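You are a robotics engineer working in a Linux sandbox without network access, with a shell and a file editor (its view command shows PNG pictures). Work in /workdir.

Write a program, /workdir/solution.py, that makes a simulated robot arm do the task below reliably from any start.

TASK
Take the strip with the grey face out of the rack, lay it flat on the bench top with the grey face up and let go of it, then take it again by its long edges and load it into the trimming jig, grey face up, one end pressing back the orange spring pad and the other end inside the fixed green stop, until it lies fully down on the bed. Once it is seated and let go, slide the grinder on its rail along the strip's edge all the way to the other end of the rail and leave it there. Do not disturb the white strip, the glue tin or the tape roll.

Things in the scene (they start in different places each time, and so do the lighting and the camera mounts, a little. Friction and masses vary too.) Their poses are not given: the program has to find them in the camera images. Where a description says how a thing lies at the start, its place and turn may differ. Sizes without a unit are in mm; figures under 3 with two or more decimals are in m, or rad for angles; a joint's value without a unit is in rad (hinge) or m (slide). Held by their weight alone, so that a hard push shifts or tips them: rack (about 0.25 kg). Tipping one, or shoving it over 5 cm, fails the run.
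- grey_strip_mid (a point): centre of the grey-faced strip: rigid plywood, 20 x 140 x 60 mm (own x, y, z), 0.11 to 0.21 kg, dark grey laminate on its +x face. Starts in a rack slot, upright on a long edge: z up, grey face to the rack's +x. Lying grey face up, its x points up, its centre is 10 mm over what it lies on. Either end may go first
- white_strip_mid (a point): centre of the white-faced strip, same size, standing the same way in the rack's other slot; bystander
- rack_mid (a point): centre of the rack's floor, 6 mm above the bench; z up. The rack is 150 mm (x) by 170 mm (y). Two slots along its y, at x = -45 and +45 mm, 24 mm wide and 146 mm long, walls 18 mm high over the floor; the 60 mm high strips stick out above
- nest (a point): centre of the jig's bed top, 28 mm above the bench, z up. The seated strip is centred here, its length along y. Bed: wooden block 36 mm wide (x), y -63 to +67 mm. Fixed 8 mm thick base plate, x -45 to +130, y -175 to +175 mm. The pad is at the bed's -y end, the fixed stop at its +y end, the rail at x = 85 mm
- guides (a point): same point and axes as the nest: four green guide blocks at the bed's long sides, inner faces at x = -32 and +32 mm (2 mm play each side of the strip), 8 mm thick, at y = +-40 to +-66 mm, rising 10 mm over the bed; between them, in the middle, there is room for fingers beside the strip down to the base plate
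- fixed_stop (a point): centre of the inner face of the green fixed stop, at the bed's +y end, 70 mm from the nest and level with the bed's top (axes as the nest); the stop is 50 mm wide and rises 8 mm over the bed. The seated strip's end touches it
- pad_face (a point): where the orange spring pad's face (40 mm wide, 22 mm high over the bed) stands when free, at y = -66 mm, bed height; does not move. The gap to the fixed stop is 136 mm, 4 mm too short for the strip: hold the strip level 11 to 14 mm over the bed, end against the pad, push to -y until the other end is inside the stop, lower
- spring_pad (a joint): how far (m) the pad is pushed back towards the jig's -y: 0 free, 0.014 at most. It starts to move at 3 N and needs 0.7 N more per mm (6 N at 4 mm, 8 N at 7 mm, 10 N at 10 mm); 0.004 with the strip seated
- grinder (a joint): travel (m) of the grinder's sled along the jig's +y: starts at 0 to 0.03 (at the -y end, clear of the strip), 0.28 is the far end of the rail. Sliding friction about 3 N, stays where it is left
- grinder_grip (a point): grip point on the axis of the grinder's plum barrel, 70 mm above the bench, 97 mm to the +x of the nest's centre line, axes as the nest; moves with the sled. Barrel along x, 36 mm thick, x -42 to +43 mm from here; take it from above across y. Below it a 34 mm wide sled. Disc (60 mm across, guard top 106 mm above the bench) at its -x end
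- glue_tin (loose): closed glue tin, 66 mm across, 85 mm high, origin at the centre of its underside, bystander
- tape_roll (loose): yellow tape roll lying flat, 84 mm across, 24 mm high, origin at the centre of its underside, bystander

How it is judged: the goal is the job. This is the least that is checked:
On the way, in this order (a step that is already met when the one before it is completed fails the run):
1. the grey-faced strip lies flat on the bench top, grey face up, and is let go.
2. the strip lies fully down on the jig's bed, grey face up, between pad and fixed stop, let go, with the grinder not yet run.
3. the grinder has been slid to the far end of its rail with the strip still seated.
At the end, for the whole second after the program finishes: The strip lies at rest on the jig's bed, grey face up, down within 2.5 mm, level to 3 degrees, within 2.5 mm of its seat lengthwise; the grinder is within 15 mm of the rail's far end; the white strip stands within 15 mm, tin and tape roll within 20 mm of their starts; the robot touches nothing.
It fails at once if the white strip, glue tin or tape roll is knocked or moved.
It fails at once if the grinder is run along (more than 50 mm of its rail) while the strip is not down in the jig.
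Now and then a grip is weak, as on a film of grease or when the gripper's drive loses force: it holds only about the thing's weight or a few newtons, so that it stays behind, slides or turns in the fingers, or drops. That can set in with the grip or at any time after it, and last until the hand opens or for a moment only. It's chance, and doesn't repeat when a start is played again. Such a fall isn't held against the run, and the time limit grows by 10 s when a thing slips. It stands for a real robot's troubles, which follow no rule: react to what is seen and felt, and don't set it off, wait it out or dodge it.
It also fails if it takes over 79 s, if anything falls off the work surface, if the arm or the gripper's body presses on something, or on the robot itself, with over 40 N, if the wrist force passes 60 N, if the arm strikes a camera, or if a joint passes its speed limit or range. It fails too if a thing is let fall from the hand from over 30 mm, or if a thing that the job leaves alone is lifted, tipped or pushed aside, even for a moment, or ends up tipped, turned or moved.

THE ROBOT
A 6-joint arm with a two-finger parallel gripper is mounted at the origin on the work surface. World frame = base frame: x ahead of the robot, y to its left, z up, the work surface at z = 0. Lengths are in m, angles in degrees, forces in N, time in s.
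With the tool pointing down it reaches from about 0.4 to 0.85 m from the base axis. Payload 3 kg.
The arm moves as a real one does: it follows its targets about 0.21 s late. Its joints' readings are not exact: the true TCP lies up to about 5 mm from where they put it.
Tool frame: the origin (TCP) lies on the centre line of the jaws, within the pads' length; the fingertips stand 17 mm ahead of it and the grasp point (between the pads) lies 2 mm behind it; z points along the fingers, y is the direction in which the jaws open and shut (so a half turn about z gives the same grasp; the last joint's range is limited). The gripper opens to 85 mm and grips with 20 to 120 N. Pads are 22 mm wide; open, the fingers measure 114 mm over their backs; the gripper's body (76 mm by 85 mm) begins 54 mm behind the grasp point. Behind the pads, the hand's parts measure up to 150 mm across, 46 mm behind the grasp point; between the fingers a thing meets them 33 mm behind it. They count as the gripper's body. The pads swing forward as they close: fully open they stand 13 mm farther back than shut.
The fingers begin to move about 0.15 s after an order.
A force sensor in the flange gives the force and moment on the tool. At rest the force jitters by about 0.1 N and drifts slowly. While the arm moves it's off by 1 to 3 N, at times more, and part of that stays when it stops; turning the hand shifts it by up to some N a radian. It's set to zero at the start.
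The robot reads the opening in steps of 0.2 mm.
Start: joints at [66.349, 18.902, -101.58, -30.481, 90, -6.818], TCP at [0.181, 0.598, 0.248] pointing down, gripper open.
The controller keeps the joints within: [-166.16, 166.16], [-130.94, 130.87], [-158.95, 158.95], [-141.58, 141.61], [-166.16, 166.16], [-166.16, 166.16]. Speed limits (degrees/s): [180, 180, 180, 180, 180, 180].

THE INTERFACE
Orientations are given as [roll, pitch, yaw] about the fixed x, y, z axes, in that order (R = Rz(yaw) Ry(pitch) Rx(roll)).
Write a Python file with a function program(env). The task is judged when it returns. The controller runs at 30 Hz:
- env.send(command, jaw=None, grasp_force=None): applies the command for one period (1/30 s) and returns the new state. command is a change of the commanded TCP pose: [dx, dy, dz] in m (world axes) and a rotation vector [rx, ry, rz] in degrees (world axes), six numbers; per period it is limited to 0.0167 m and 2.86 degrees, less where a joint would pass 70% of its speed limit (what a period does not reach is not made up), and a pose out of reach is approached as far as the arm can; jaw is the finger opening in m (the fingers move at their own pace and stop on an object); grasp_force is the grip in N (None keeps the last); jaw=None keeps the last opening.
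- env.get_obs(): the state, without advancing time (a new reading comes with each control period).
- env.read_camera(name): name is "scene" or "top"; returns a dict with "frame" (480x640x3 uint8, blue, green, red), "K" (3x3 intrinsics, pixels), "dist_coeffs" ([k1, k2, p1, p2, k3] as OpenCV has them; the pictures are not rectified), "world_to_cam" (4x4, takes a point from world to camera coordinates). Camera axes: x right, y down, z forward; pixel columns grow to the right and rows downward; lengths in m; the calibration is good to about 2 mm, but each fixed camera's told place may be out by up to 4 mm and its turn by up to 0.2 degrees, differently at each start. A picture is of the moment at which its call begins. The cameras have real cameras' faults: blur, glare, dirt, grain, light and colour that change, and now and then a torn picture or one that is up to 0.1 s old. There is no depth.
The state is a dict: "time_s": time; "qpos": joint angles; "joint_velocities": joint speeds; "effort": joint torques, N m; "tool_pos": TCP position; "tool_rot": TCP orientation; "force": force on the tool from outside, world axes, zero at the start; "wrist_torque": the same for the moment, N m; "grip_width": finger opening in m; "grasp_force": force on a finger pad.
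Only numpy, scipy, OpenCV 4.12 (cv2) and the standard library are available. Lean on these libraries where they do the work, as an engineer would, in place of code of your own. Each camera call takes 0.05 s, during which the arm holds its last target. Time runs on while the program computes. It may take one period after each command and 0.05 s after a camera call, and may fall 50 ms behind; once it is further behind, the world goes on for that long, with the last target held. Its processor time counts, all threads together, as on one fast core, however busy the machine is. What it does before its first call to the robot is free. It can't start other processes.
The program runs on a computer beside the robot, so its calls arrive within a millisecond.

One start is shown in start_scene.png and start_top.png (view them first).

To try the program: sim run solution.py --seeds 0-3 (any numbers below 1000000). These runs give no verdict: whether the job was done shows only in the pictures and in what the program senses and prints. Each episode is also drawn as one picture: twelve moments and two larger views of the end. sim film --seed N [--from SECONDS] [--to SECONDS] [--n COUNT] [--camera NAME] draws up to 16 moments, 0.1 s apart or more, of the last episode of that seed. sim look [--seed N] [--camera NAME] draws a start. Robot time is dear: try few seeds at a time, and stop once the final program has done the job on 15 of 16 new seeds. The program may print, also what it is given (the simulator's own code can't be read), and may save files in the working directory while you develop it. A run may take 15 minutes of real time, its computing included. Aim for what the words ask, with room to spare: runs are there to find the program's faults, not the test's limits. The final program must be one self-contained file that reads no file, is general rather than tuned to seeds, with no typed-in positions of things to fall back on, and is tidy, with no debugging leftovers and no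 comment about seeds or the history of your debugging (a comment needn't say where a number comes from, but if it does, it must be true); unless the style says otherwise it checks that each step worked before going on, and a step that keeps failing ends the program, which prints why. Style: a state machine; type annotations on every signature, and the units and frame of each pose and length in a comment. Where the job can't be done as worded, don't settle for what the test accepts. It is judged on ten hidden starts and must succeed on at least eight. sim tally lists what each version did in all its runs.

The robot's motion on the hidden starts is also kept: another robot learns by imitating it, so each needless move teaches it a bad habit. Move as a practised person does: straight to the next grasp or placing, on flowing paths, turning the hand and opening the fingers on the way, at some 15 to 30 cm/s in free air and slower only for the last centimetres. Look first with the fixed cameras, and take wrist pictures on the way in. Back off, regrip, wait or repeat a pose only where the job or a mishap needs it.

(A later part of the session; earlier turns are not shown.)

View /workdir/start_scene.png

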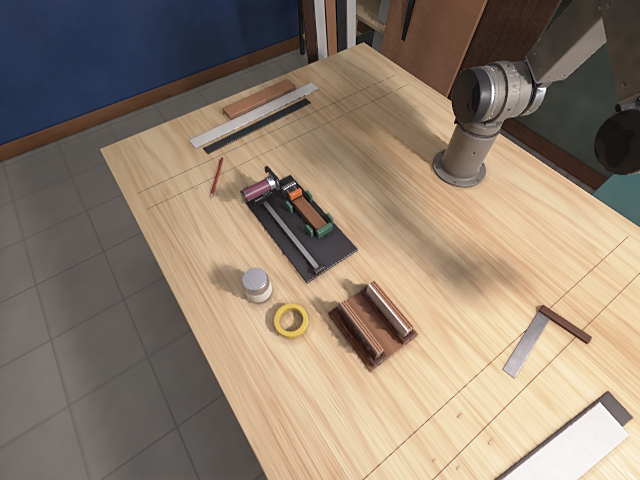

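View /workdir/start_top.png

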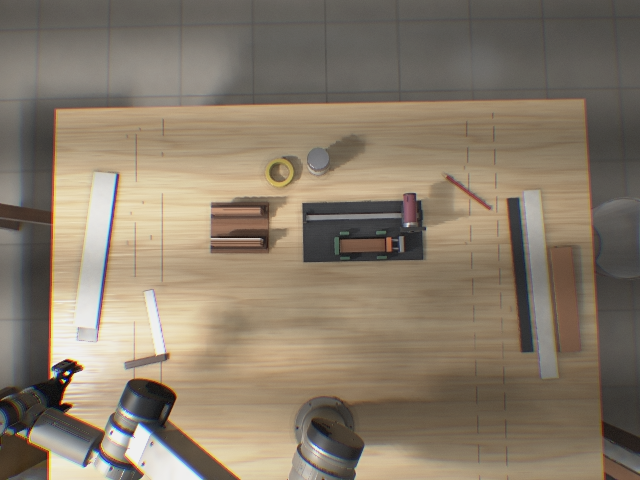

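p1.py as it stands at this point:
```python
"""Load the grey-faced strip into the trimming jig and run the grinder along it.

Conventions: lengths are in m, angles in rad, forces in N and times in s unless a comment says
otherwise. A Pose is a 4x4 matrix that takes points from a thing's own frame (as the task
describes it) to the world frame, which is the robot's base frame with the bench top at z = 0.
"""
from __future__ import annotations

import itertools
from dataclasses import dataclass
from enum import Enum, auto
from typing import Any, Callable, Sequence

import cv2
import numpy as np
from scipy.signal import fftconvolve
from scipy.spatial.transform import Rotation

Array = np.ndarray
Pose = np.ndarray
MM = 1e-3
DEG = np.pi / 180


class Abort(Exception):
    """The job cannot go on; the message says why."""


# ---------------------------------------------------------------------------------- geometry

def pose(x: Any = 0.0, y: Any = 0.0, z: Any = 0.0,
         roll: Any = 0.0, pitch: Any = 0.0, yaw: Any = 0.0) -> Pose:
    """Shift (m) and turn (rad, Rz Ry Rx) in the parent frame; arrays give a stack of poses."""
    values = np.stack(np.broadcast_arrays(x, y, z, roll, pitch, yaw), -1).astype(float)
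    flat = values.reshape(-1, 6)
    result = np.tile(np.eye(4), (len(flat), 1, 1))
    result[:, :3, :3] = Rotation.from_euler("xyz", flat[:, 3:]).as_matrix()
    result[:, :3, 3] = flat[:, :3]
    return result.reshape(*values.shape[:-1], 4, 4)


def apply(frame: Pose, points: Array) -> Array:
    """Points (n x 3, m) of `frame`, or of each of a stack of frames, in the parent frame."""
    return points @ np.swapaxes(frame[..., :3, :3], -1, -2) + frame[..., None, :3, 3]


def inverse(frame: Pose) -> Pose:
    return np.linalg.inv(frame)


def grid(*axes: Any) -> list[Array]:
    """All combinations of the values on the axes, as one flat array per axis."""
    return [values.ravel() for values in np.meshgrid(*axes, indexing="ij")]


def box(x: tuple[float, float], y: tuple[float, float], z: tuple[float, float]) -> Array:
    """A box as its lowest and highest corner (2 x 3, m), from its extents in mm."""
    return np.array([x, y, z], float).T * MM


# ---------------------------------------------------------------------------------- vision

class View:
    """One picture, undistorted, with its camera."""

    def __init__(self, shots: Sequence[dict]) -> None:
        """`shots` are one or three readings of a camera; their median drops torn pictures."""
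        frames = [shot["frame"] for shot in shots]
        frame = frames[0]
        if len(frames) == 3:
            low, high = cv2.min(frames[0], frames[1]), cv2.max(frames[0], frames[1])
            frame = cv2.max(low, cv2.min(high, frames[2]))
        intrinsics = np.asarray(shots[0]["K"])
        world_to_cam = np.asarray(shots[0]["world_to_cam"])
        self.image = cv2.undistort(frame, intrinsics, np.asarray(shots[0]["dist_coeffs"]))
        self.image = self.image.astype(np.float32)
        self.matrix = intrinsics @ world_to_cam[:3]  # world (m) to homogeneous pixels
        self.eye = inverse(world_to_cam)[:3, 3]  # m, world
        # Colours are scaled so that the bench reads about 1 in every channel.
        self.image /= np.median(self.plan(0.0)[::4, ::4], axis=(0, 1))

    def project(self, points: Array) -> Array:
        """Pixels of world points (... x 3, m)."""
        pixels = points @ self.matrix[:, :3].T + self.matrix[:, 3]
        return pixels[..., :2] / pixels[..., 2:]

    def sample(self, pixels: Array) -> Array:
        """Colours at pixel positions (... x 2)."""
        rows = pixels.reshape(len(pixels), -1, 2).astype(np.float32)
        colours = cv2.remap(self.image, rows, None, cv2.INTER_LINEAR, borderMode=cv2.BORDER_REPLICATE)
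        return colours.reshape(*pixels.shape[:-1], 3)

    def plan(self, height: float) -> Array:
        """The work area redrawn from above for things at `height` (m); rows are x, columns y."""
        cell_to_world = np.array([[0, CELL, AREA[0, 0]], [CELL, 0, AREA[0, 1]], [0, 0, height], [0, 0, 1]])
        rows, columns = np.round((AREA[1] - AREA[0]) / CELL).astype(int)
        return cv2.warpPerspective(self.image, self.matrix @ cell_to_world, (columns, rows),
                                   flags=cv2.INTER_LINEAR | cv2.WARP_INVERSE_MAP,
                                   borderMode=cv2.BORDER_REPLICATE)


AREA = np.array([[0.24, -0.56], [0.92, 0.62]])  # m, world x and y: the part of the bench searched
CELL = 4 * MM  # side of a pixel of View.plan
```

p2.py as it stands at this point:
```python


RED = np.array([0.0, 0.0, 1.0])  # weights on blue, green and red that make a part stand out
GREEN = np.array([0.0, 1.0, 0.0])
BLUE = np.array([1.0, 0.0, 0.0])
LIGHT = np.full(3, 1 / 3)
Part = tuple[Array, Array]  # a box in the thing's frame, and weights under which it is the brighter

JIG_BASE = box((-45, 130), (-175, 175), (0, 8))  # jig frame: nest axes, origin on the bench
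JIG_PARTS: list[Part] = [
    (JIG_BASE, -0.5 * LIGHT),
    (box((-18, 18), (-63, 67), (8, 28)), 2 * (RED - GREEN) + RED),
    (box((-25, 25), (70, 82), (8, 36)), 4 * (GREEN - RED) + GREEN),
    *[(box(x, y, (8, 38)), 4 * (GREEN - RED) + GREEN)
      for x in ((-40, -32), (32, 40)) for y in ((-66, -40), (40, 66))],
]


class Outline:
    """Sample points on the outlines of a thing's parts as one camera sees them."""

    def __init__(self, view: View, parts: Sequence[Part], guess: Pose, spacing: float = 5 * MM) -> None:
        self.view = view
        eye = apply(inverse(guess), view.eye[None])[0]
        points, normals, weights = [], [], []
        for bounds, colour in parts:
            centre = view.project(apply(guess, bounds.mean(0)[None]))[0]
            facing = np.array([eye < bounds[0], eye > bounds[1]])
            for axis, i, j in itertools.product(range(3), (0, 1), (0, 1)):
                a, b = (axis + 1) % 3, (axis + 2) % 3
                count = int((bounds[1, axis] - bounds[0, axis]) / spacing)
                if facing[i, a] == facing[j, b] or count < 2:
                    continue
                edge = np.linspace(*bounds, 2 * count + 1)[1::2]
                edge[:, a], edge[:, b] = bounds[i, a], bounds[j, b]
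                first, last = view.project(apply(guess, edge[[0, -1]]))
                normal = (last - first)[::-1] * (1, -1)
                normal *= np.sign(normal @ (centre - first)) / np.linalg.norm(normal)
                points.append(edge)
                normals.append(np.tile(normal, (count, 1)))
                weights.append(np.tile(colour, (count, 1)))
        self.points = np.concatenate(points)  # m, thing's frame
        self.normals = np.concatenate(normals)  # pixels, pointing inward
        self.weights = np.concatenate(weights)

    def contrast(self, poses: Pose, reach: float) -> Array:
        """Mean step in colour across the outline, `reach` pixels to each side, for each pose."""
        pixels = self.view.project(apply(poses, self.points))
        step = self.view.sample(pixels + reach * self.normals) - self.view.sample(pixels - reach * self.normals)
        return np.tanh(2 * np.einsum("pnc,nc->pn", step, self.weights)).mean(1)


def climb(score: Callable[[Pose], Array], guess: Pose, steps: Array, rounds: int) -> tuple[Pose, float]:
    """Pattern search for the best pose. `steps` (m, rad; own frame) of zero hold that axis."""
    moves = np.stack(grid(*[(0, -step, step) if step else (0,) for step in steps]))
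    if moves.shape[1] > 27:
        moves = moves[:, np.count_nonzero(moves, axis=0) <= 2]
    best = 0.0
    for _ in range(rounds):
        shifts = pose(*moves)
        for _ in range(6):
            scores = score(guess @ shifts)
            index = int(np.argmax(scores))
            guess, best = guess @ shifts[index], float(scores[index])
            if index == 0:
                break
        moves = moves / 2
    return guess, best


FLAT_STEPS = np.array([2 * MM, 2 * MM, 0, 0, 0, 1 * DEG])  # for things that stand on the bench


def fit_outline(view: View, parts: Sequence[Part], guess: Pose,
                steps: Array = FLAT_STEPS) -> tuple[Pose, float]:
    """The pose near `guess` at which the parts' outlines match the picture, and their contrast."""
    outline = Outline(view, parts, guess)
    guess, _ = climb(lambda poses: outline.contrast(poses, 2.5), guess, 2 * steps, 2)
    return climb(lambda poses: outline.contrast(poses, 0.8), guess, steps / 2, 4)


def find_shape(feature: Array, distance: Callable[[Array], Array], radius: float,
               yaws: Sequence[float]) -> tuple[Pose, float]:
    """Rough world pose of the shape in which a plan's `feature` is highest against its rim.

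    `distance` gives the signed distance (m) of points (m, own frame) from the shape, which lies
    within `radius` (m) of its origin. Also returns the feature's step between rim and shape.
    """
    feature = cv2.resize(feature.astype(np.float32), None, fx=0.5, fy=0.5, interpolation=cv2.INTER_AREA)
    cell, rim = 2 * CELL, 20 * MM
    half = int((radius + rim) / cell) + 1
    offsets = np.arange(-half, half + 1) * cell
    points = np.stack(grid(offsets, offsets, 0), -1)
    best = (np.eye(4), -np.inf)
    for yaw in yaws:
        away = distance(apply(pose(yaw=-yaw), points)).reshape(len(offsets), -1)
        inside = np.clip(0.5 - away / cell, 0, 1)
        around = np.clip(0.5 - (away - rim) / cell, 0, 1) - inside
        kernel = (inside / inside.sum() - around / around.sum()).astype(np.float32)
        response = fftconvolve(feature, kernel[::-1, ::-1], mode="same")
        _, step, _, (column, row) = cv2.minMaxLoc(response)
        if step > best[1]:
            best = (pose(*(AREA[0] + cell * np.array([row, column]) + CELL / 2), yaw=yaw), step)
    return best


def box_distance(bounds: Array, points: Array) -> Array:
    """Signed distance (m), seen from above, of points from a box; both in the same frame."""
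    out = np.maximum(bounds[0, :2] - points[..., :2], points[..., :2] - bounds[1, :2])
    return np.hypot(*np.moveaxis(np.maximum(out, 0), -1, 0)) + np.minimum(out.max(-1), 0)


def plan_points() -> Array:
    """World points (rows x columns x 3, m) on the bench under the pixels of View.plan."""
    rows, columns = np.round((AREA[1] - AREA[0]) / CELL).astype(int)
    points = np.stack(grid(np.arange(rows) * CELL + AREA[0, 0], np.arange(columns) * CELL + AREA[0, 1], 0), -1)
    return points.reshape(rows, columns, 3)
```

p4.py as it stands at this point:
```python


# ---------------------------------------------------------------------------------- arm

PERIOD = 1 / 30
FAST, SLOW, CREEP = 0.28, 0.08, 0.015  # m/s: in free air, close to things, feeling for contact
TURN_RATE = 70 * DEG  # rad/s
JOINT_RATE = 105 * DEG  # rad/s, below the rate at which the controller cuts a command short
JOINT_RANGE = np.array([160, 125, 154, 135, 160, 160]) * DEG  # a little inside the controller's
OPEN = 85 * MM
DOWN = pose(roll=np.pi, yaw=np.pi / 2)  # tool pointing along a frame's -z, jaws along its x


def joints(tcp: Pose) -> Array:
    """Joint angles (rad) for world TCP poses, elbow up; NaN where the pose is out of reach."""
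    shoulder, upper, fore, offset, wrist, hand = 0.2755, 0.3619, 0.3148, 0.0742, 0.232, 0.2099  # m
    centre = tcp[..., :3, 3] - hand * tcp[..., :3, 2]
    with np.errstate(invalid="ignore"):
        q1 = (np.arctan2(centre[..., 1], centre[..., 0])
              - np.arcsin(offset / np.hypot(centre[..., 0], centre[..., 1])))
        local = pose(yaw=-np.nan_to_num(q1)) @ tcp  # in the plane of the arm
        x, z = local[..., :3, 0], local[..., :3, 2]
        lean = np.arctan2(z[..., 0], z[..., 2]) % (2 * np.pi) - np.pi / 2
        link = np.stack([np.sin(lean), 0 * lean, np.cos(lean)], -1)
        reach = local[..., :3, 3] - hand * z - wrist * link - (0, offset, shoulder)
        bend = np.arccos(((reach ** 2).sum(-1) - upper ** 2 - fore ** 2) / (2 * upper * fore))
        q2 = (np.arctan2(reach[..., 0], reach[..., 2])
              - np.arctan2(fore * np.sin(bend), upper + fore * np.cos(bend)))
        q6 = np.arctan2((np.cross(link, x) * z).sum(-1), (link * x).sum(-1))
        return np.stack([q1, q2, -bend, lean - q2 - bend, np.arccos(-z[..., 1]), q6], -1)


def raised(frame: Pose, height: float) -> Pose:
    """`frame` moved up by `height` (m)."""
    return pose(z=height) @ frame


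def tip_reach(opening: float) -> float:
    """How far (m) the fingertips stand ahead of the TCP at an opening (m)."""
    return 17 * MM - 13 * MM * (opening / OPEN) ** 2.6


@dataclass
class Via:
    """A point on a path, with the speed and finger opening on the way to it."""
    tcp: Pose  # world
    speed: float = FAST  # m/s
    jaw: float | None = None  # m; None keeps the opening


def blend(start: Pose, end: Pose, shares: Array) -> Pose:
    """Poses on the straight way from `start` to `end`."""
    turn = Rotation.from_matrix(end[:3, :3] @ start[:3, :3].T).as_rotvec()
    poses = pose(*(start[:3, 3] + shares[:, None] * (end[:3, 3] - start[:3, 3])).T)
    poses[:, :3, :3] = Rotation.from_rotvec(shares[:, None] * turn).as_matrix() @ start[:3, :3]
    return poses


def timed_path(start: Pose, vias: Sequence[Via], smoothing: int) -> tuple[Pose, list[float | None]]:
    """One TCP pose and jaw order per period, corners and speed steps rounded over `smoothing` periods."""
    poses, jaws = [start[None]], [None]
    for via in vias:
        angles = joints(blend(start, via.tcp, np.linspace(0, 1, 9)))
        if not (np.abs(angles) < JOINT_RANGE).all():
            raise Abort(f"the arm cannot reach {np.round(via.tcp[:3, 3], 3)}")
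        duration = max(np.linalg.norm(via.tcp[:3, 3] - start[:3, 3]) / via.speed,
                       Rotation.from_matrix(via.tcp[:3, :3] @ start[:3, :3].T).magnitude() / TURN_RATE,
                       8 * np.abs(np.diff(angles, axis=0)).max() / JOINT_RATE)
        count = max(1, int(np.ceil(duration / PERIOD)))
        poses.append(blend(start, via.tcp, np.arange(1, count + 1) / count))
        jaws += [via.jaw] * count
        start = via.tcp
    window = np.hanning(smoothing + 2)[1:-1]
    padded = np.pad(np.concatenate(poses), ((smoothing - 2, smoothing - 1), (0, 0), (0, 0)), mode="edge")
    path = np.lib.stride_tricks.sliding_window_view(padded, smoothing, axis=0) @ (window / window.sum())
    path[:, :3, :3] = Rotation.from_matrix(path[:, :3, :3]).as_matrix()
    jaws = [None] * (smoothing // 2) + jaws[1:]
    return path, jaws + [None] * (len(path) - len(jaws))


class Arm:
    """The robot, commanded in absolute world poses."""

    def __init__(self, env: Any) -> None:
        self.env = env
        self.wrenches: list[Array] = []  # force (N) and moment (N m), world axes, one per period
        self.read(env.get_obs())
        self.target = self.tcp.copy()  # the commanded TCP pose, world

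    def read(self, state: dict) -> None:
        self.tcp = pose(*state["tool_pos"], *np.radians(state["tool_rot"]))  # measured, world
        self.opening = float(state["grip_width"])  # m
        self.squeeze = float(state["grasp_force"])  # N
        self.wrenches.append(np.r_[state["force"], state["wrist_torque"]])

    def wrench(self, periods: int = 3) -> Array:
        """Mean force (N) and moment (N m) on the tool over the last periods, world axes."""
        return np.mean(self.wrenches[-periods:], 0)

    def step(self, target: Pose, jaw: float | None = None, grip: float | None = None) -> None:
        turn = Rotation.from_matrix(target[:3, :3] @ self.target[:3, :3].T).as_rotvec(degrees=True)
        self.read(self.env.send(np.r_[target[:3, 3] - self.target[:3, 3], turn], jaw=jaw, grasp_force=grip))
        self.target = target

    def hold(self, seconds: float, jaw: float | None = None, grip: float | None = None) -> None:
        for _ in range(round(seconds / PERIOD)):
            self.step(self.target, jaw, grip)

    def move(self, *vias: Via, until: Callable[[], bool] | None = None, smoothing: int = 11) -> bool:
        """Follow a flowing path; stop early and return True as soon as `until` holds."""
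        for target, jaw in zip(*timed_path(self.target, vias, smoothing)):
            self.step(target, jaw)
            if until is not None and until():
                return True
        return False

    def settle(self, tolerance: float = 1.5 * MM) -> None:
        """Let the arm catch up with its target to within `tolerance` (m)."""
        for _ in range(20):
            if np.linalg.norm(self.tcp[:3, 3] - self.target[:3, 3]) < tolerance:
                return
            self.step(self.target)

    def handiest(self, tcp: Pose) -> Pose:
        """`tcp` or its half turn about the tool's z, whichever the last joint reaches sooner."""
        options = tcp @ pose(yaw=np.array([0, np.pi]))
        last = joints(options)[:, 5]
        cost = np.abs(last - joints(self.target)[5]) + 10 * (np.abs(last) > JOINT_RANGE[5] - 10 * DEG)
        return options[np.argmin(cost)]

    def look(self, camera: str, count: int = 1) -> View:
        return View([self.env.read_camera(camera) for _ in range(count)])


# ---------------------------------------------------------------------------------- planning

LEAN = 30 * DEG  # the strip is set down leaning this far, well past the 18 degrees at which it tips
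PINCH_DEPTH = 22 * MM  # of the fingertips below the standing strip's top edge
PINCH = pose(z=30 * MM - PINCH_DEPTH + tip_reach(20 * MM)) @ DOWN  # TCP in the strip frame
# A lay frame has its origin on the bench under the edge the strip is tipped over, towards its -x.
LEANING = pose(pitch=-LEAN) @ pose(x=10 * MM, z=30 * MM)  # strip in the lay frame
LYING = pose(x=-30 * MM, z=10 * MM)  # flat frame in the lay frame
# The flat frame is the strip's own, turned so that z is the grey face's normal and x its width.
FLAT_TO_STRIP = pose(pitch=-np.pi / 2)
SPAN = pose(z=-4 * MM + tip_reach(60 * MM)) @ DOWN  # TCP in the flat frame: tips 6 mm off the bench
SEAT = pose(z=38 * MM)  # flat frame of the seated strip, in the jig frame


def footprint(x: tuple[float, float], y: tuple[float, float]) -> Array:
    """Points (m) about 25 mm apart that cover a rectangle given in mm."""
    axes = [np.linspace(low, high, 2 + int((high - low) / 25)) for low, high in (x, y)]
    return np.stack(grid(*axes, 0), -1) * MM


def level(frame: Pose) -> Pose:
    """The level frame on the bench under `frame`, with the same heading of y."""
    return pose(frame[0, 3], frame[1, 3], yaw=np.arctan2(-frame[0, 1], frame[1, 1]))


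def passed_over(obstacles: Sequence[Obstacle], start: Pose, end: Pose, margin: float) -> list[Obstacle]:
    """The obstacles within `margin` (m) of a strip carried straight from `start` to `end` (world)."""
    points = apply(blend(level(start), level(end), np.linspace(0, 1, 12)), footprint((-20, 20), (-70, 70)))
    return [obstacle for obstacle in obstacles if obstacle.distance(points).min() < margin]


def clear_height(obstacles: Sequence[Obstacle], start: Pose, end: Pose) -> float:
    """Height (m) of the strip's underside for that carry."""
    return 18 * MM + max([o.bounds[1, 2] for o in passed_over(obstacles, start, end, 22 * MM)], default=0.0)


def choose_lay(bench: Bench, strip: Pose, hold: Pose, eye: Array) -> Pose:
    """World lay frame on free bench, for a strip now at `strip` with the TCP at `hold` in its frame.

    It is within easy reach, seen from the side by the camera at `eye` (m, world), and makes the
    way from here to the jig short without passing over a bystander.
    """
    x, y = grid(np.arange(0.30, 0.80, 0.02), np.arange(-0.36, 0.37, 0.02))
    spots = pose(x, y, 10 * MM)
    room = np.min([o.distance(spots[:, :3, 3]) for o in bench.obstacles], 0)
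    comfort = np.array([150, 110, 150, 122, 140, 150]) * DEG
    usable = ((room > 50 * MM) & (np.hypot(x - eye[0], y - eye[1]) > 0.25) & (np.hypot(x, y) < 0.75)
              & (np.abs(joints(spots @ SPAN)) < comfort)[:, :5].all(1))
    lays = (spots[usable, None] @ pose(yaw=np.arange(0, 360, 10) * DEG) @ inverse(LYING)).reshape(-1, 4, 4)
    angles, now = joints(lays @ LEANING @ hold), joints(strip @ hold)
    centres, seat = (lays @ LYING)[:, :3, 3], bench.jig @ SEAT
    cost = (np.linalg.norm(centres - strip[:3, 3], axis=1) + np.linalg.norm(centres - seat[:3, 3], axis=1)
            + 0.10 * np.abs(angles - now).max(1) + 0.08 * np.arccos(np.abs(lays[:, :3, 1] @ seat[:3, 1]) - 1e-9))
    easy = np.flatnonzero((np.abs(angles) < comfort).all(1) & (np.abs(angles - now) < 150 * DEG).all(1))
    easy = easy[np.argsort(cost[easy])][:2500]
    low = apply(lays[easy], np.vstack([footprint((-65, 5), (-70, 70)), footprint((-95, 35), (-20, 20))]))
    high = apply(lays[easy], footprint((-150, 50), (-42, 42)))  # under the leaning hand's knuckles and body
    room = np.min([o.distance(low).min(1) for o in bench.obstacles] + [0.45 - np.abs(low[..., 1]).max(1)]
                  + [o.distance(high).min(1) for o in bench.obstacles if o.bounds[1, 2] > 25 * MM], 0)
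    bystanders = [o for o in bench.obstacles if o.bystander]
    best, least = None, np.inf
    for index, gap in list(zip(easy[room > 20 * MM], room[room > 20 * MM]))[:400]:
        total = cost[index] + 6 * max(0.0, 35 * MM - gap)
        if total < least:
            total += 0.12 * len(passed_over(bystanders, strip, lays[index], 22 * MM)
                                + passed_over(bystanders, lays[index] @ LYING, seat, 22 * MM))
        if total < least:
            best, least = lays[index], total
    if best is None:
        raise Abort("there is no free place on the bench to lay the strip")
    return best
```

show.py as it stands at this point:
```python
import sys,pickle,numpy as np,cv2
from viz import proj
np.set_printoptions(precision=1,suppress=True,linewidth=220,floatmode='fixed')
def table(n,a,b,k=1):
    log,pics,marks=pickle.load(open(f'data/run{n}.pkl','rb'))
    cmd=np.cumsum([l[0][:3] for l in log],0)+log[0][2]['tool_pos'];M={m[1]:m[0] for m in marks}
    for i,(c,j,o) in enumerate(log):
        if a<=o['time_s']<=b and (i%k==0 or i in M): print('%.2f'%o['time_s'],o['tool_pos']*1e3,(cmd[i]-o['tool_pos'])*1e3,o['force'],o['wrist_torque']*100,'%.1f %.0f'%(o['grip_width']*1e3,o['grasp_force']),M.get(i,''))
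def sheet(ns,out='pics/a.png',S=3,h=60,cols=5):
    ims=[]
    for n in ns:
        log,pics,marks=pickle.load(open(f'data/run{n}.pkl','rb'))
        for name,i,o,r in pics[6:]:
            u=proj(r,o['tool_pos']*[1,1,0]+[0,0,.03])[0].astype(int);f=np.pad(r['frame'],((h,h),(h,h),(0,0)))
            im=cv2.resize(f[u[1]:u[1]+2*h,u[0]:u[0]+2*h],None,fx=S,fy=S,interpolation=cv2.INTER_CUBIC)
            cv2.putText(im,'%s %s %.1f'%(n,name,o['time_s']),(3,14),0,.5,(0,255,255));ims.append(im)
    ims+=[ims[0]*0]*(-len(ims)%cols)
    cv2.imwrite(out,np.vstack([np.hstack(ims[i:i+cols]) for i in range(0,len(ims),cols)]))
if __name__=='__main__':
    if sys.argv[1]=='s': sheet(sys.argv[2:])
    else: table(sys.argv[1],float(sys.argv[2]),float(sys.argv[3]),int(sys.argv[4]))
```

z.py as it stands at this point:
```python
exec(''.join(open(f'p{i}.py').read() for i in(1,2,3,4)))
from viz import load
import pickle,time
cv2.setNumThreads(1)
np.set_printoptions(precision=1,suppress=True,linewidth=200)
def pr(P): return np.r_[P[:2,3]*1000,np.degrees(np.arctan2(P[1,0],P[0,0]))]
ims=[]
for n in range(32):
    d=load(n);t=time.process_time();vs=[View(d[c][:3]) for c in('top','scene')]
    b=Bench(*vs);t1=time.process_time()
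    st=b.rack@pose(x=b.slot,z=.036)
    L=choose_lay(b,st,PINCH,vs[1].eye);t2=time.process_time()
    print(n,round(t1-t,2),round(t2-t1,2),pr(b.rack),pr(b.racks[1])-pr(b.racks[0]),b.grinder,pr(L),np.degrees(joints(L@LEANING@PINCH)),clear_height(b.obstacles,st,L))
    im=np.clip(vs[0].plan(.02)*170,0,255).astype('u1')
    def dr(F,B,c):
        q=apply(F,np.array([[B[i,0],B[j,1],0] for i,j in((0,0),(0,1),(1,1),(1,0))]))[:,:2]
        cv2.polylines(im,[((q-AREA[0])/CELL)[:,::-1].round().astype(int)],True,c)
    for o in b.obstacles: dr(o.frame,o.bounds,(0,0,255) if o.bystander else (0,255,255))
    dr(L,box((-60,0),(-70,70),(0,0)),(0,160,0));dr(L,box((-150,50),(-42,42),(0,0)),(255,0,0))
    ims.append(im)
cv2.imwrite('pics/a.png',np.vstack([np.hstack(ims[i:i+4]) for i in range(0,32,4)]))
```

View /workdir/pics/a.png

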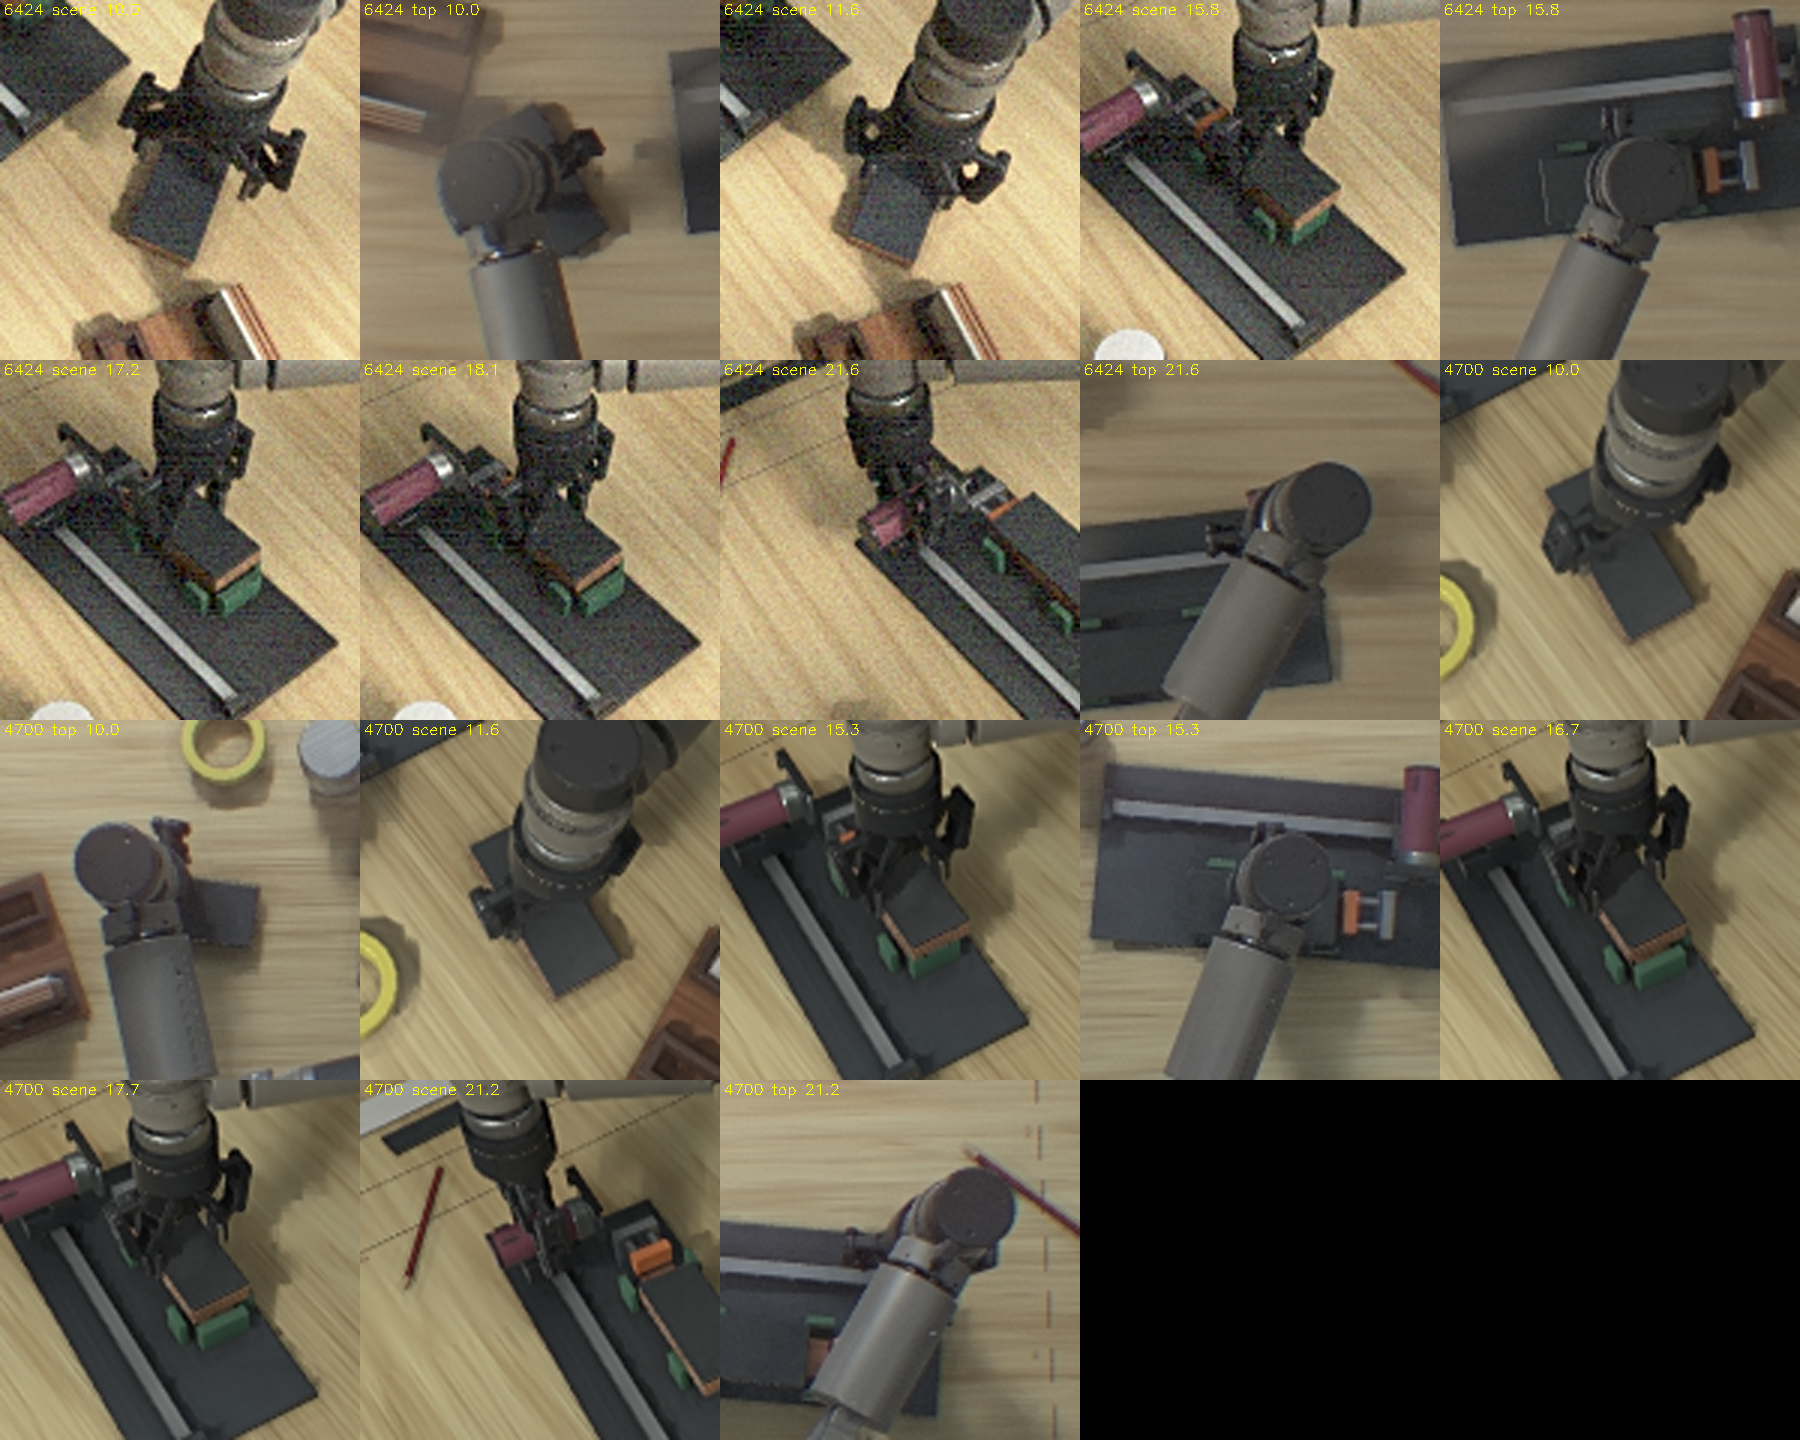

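```bash
cd /workdir; python3 - <<'E'
s=open('p1.py').read()
s=s.replace('''    def __init__(self, shots: Sequence[dict]) -> None:
        """`shots` are one or three readings of a camera; their median drops torn pictures."""
''','''    def __init__(self, shots: Sequence[dict], hand: Array = np.empty((0, 4))) -> None:
        """`shots` are one or three readings of a camera; their median drops torn pictures.

        `hand` holds spheres (m: world centre, radius) that hide what lies behind them.
        """
        self.hand = hand
''')
s=s.replace('''    def sample(self''','''    def sees(self, points: Array) -> Array:
        """Which of the world points (n x 3, m) the hand leaves in sight."""
        rays = self.eye - points
        rays /= np.linalg.norm(rays, axis=1, keepdims=True)
        to_hand = self.hand[:, None, :3] - points
        along = np.maximum((to_hand * rays).sum(-1, keepdims=True), 0)
        return (np.linalg.norm(to_hand - along * rays, axis=-1) > self.hand[:, 3:]).all(0)

    def sample(self''')
open('p1.py','w').write(s)
s=open('p2.py').read()
s=s.replace('''        self.points = np.concatenate(points)  # m, thing's frame
        self.normals = np.concatenate(normals)  # pixels, pointing inward
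        self.weights = np.concatenate(weights)
''','''        seen = view.sees(apply(guess, np.concatenate(points)))
        if not seen.any():
            raise Abort("the hand hides what it has to look at")
        self.points = np.concatenate(points)[seen]  # m, thing's frame
        self.normals = np.concatenate(normals)[seen]  # pixels, pointing inward
        self.weights = np.concatenate(weights)[seen]
''')
open('p2.py','w').write(s)
s=open('p4.py').read()
s=s.replace('''@dataclass
class Via''','''def hand_spheres(tcp: Pose, opening: float) -> Array:
    """Spheres (m: world centre, radius) that roughly fill the hand and wrist."""
    finger = opening / 2 / MM + 6
    spheres = [(0, 0, -back, 48) for back in range(90, 300, 35)]  # mm, tool frame
    for side in (-1, 1):
        spheres += [(0, side * finger, 4, 15), (0, side * finger, -16, 17), (0, side * (finger + 10), -38, 22),
                    (0, side * 52, -65, 26), (0, side * finger * 0.6, -50, 24)]
    spheres = np.array(spheres) * MM
    return np.c_[apply(tcp, spheres[:, :3]), spheres[:, 3]]


@dataclass
class Via''').replace("for _ in range(count)])","for _ in range(count)], hand_spheres(self.tcp, self.opening))")
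open('p4.py','w').write(s)
E
cat > z.py <<'E'
exec(''.join(open(f'p{i}.py').read() for i in(1,2,3,4)))
import pickle,time
np.set_printoptions(precision=1,suppress=True,linewidth=200)
def pr(P): return np.r_[P[:3,3]*1000,Rotation.from_matrix(P[:3,:3]).as_euler('xyz',degrees=True)]
WARM=RED-BLUE
PLY=[(box((30,30),(-70,70),(-10,7)),1.5*WARM+.5*RED),(box((-30,30),(70,70),(-10,7)),1.5*WARM+.5*RED)]
LAM=[(box((-30,30),(-70,70),(7,10)),-RED)]
ims=[]
def draw(v,parts,P):
    o=Outline(v,parts,P);u=v.project(apply(P,o.points));c=v.project(P[None,:3,3])[0].astype(int)-40;S=7
    im=cv2.resize(np.clip(v.image[c[1]:c[1]+80,c[0]:c[0]+80]**.7*230,0,255).astype('u1'),None,fx=S,fy=S,interpolation=cv2.INTER_CUBIC)
    for q in u: cv2.circle(im,tuple(((q-c+.5)*S).astype(int)),1,(0,255,255),-1)
    ims.append(im)
for n in('6424','4700'):
    log,pics,marks=pickle.load(open(f'data/run{n}.pkl','rb'));M={m[0]:m[3] for m in marks}
    sc=[p for p in pics[6:] if p[0]=='scene'];jig=M['go']['jigs'][1];mj=mean_pose(M['go']['jigs'])
    def V(p):
        T=pose(*p[2]['tool_pos'],*np.radians(p[2]['tool_rot']));return View([p[3]],hand_spheres(T,p[2]['grip_width'])),T
    v,T=V(sc[0]);f=M['look']['flat'];P,c=fit_outline(v,LAM,f);print(pr(inverse(f)@P),c);draw(v,LAM,P)
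    v,T=V(sc[1]);P,c=fit_outline(v,LAM,f);print(pr(inverse(f)@P),c);hz=T[2,3]-.01
    for k in(2,3,4):
        v,T=V(sc[k]);t=(inverse(mj)@T)[:3,3];g=jig@pose(t[0],t[1],t[2]-hz)
        g2,_=search([v],PLY,g,shifts_within(.012,.003,0,1))
        P,c=fit_outline(v,PLY,g2,np.array([1e-3,1e-3,0,0,0,0]));print(pr(inverse(jig)@P),pr(inverse(g)@P),c)
        if k<4:draw(v,PLY,P)
cv2.imwrite('pics/a.png',np.vstack([np.hstack(ims[i:i+3]) for i in(0,3)]))
E
python3 z.py; python3 show.py 4700 15.3 18 2
```

View /workdir/pics/a.png

```text
[-2.5 -9.9  0.   0.   0.   0.9] 0.42918477639185626
[-3.1  0.7  0.   0.   0.   0.4] 0.3986787962184619
[-3.8 14.6 51.9  0.   0.   0. ] [-4.6  3.4  0.   0.   0.   0. ] 0.4133458891528306
[-2.5 -2.7 51.1  0.   0.   0. ] [-2.4  3.8  0.   0.   0.   0. ] 0.3956025532841758
[-2.8 -3.9 47.4  0.   0.   0. ] [-3.   4.4  0.   0.   0.   0. ] 0.4082462158073799
[ 0.1 -3.   0.   0.   0.   1.6] 0.47177585949987244
[-1.7 -2.3  0.   0.   0.   1.3] 0.5245168295716126
[-3.3 13.  52.1  0.   0.   0. ] [-3.4  1.8  0.   0.   0.   0. ] 0.44777364910977663
[-3.3 -1.9 51.3  0.   0.   0. ] [-3.4  5.2  0.   0.   0.   0. ] 0.3849203777822055
[-3.1 -2.4 47.   0.   0.   0. ] [-3.9  5.1  0.   0.   0.   0. ] 0.4287748174578597
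15.39 [ 524.4 -136.3   60.6] [-0.2 -0.8 -0.9] [ 1.0  0.8 -1.5] [ 0.3 -0.8 -0.9] 58.8 59 push
15.46 [ 524.4 -136.3   60.5] [-0.3 -2.0 -0.7] [ 1.1  0.7 -1.3] [ 0.7 -0.5 -1.6] 58.8 59 
15.53 [ 524.3 -136.5   60.4] [-0.4 -3.1 -0.6] [ 0.9  1.5 -1.5] [ 3.4 -1.5 -1.0] 58.8 59 
15.59 [ 524.1 -137.2   60.2] [-0.2 -3.5 -0.5] [ 0.7  0.9 -1.8] [ 1.1 -0.2 -1.0] 58.8 59 
15.66 [ 523.8 -138.2   60.1] [-0.1 -3.7 -0.4] [ 0.8  1.3 -1.7] [-0.4 -1.2 -0.5] 58.8 59 
15.72 [ 523.5 -139.2   60.0] [ 0.1 -3.9 -0.3] [ 0.9  1.1 -1.8] [ 0.5 -0.7 -0.3] 58.8 59 
15.79 [ 523.2 -140.2   59.9] [ 0.3 -4.1 -0.2] [ 1.1  1.4 -1.9] [-0.0 -0.6  0.5] 58.8 59 
15.86 [ 522.8 -141.3   59.8] [ 0.5 -4.2 -0.1] [ 0.3  1.4 -1.7] [-0.3 -0.6 -0.8] 58.8 59 
15.93 [ 522.5 -142.4   59.7] [ 0.7 -4.3  0.0] [ 0.8  1.7 -1.9] [ 1.0 -1.2  0.2] 58.8 59 
15.99 [ 522.2 -143.5   59.6] [ 0.9 -4.4  0.1] [ 0.9  0.8 -1.6] [-0.6 -0.6 -1.0] 58.8 59 
16.06 [ 521.8 -144.6   59.5] [ 1.1 -4.5  0.2] [ 0.8  0.6 -2.0] [-0.1 -0.7 -0.3] 58.8 59 
16.12 [ 522.0 -145.6   59.7] [ 0.8 -4.7  0.1] [ 0.3  4.1 -1.6] [ 58.9   7.6 -11.9] 58.8 59 
16.19 [ 522.5 -146.9   60.2] [ 0.1 -4.5 -0.4] [ 0.2  5.0 -1.4] [ 70.8   9.8 -11.4] 58.8 59 
16.26 [ 522.9 -148.3   60.6] [-0.3 -4.0 -0.8] [ 0.3  4.8 -0.7] [ 55.6  11.3 -11.3] 58.8 59 
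16.32 [ 523.0 -149.5   60.6] [-0.5 -3.7 -0.9] [ 2.0  5.5 -1.3] [ 69.7 -15.3  -3.0] 57.9 91 
16.39 [ 522.9 -150.6   60.5] [-0.5 -3.4 -0.8] [ 1.4  6.0 -0.9] [80.1 -9.0 -6.8] 57.9 91 
16.46 [ 522.8 -151.6   60.5] [-0.5 -3.2 -0.7] [ 1.4  6.5 -0.9] [93.1 -8.2 -8.8] 57.9 91 
16.52 [ 522.7 -152.5   60.5] [-0.5 -3.0 -0.7] [ 1.2  7.3 -1.0] [103.2  -6.2  -9.8] 57.9 91 
16.59 [ 522.6 -153.3   60.5] [-0.4 -2.7 -0.7] [ 1.3  7.9 -0.4] [113.3  -6.8 -10.9] 57.9 91 
16.66 [ 522.5 -154.0   60.4] [-0.4 -2.4 -0.7] [ 1.3  8.5 -0.2] [121.8  -7.2 -11.5] 57.9 91 
16.73 [ 522.5 -154.5   60.4] [-0.3 -2.1 -0.7] [1.0 8.9 0.0] [128.5  -6.4 -12.9] 57.9 91 
16.81 [ 522.4 -155.0   60.4] [-0.3 -1.6 -0.8] [0.8 9.1 0.0] [134.2   0.3 -15.8] 57.9 91 lower
16.84 [ 522.4 -155.0   60.4] [-0.3 -1.5 -1.1] [ 1.0  8.9 -0.2] [135.8  -0.1 -15.4] 57.9 91 
16.91 [ 522.4 -155.3   60.3] [-0.3 -1.3 -1.8] [ 1.4  9.0 -0.3] [137.3  -7.3 -12.5] 57.9 91 
16.98 [ 522.3 -155.3   60.0] [-0.2 -1.2 -2.2] [ 1.8  8.8 -0.1] [137.2 -18.0  -9.6] 57.9 91 
17.04 [ 522.1 -155.3   59.2] [ 0.0 -1.3 -2.3] [2.7 8.7 1.1] [131.1 -29.2  -3.7] 57.9 91 
17.11 [ 522.0 -155.3   58.5] [ 0.1 -1.3 -2.3] [ 3.7 10.0  6.4] [127.7 -27.5  -4.2] 57.9 92 
17.18 [ 522.0 -155.2   57.8] [ 0.1 -1.4 -2.4] [ 4.3 13.3 14.4] [155.7  -2.7 -14.0] 57.9 93 
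17.21 [ 522.1 -155.3   57.5] [ 0.0 -1.2 -2.2] [-3.5 12.4 27.3] [138.7 173.5 -23.1] 57.9 95 stop
17.24 [ 522.3 -155.4   57.5] [-0.2 -1.1 -2.1] [-4.8 11.8 29.9] [138.1 219.0 -25.3] 57.9 95 
17.31 [ 522.7 -155.6   57.5] [-0.6 -1.0 -2.1] [-5.7 12.3 34.7] [154.6 250.1 -25.4] 57.9 96 
17.38 [ 522.9 -155.7   57.4] [-0.8 -0.9 -2.0] [-5.2 11.9 36.0] [156.1 240.2 -23.1] 57.9 96 
17.44 [ 522.9 -155.0   56.5] [-0.8 -1.5 -1.1] [18.1  6.4  7.0] [  98.1 -319.8   61.9] 57.9 92 
17.51 [ 523.1 -155.0   56.3] [-0.9 -1.6 -0.9] [15.0  8.9  8.0] [ 154.9 -248.2   45.5] 57.9 92 
17.57 [ 523.1 -155.0   56.2] [-1.0 -1.6 -0.8] [14.2  8.4  9.6] [ 149.9 -235.3   44.7] 57.9 92 
17.64 [ 523.1 -155.0   56.2] [-1.0 -1.6 -0.8] [14.4  8.1  9.5] [ 142.7 -234.6   45.7] 57.9 92 
17.76 [ 523.1 -155.0   56.1] [-1.0 -1.6 -0.8] [14.1  8.4 10.4] [ 146.2 -226.0   44.7] 57.9 93 release
17.82 [ 523.1 -155.0   56.1] [-1.0 -1.6 -0.8] [13.9  8.4 10.4] [ 147.6 -224.0   44.5] 57.9 93 
17.89 [ 523.0 -154.9   56.0] [-0.9 -1.6 -0.6] [18.9  6.7 -3.7] [ 105.8 -363.6   67.2] 59.5 28 
17.96 [ 522.6 -155.4   55.6] [-0.5 -1.1 -0.2] [ 0.9  1.0 -0.2] [-2.4 -1.8 -0.1] 68.5 0
```

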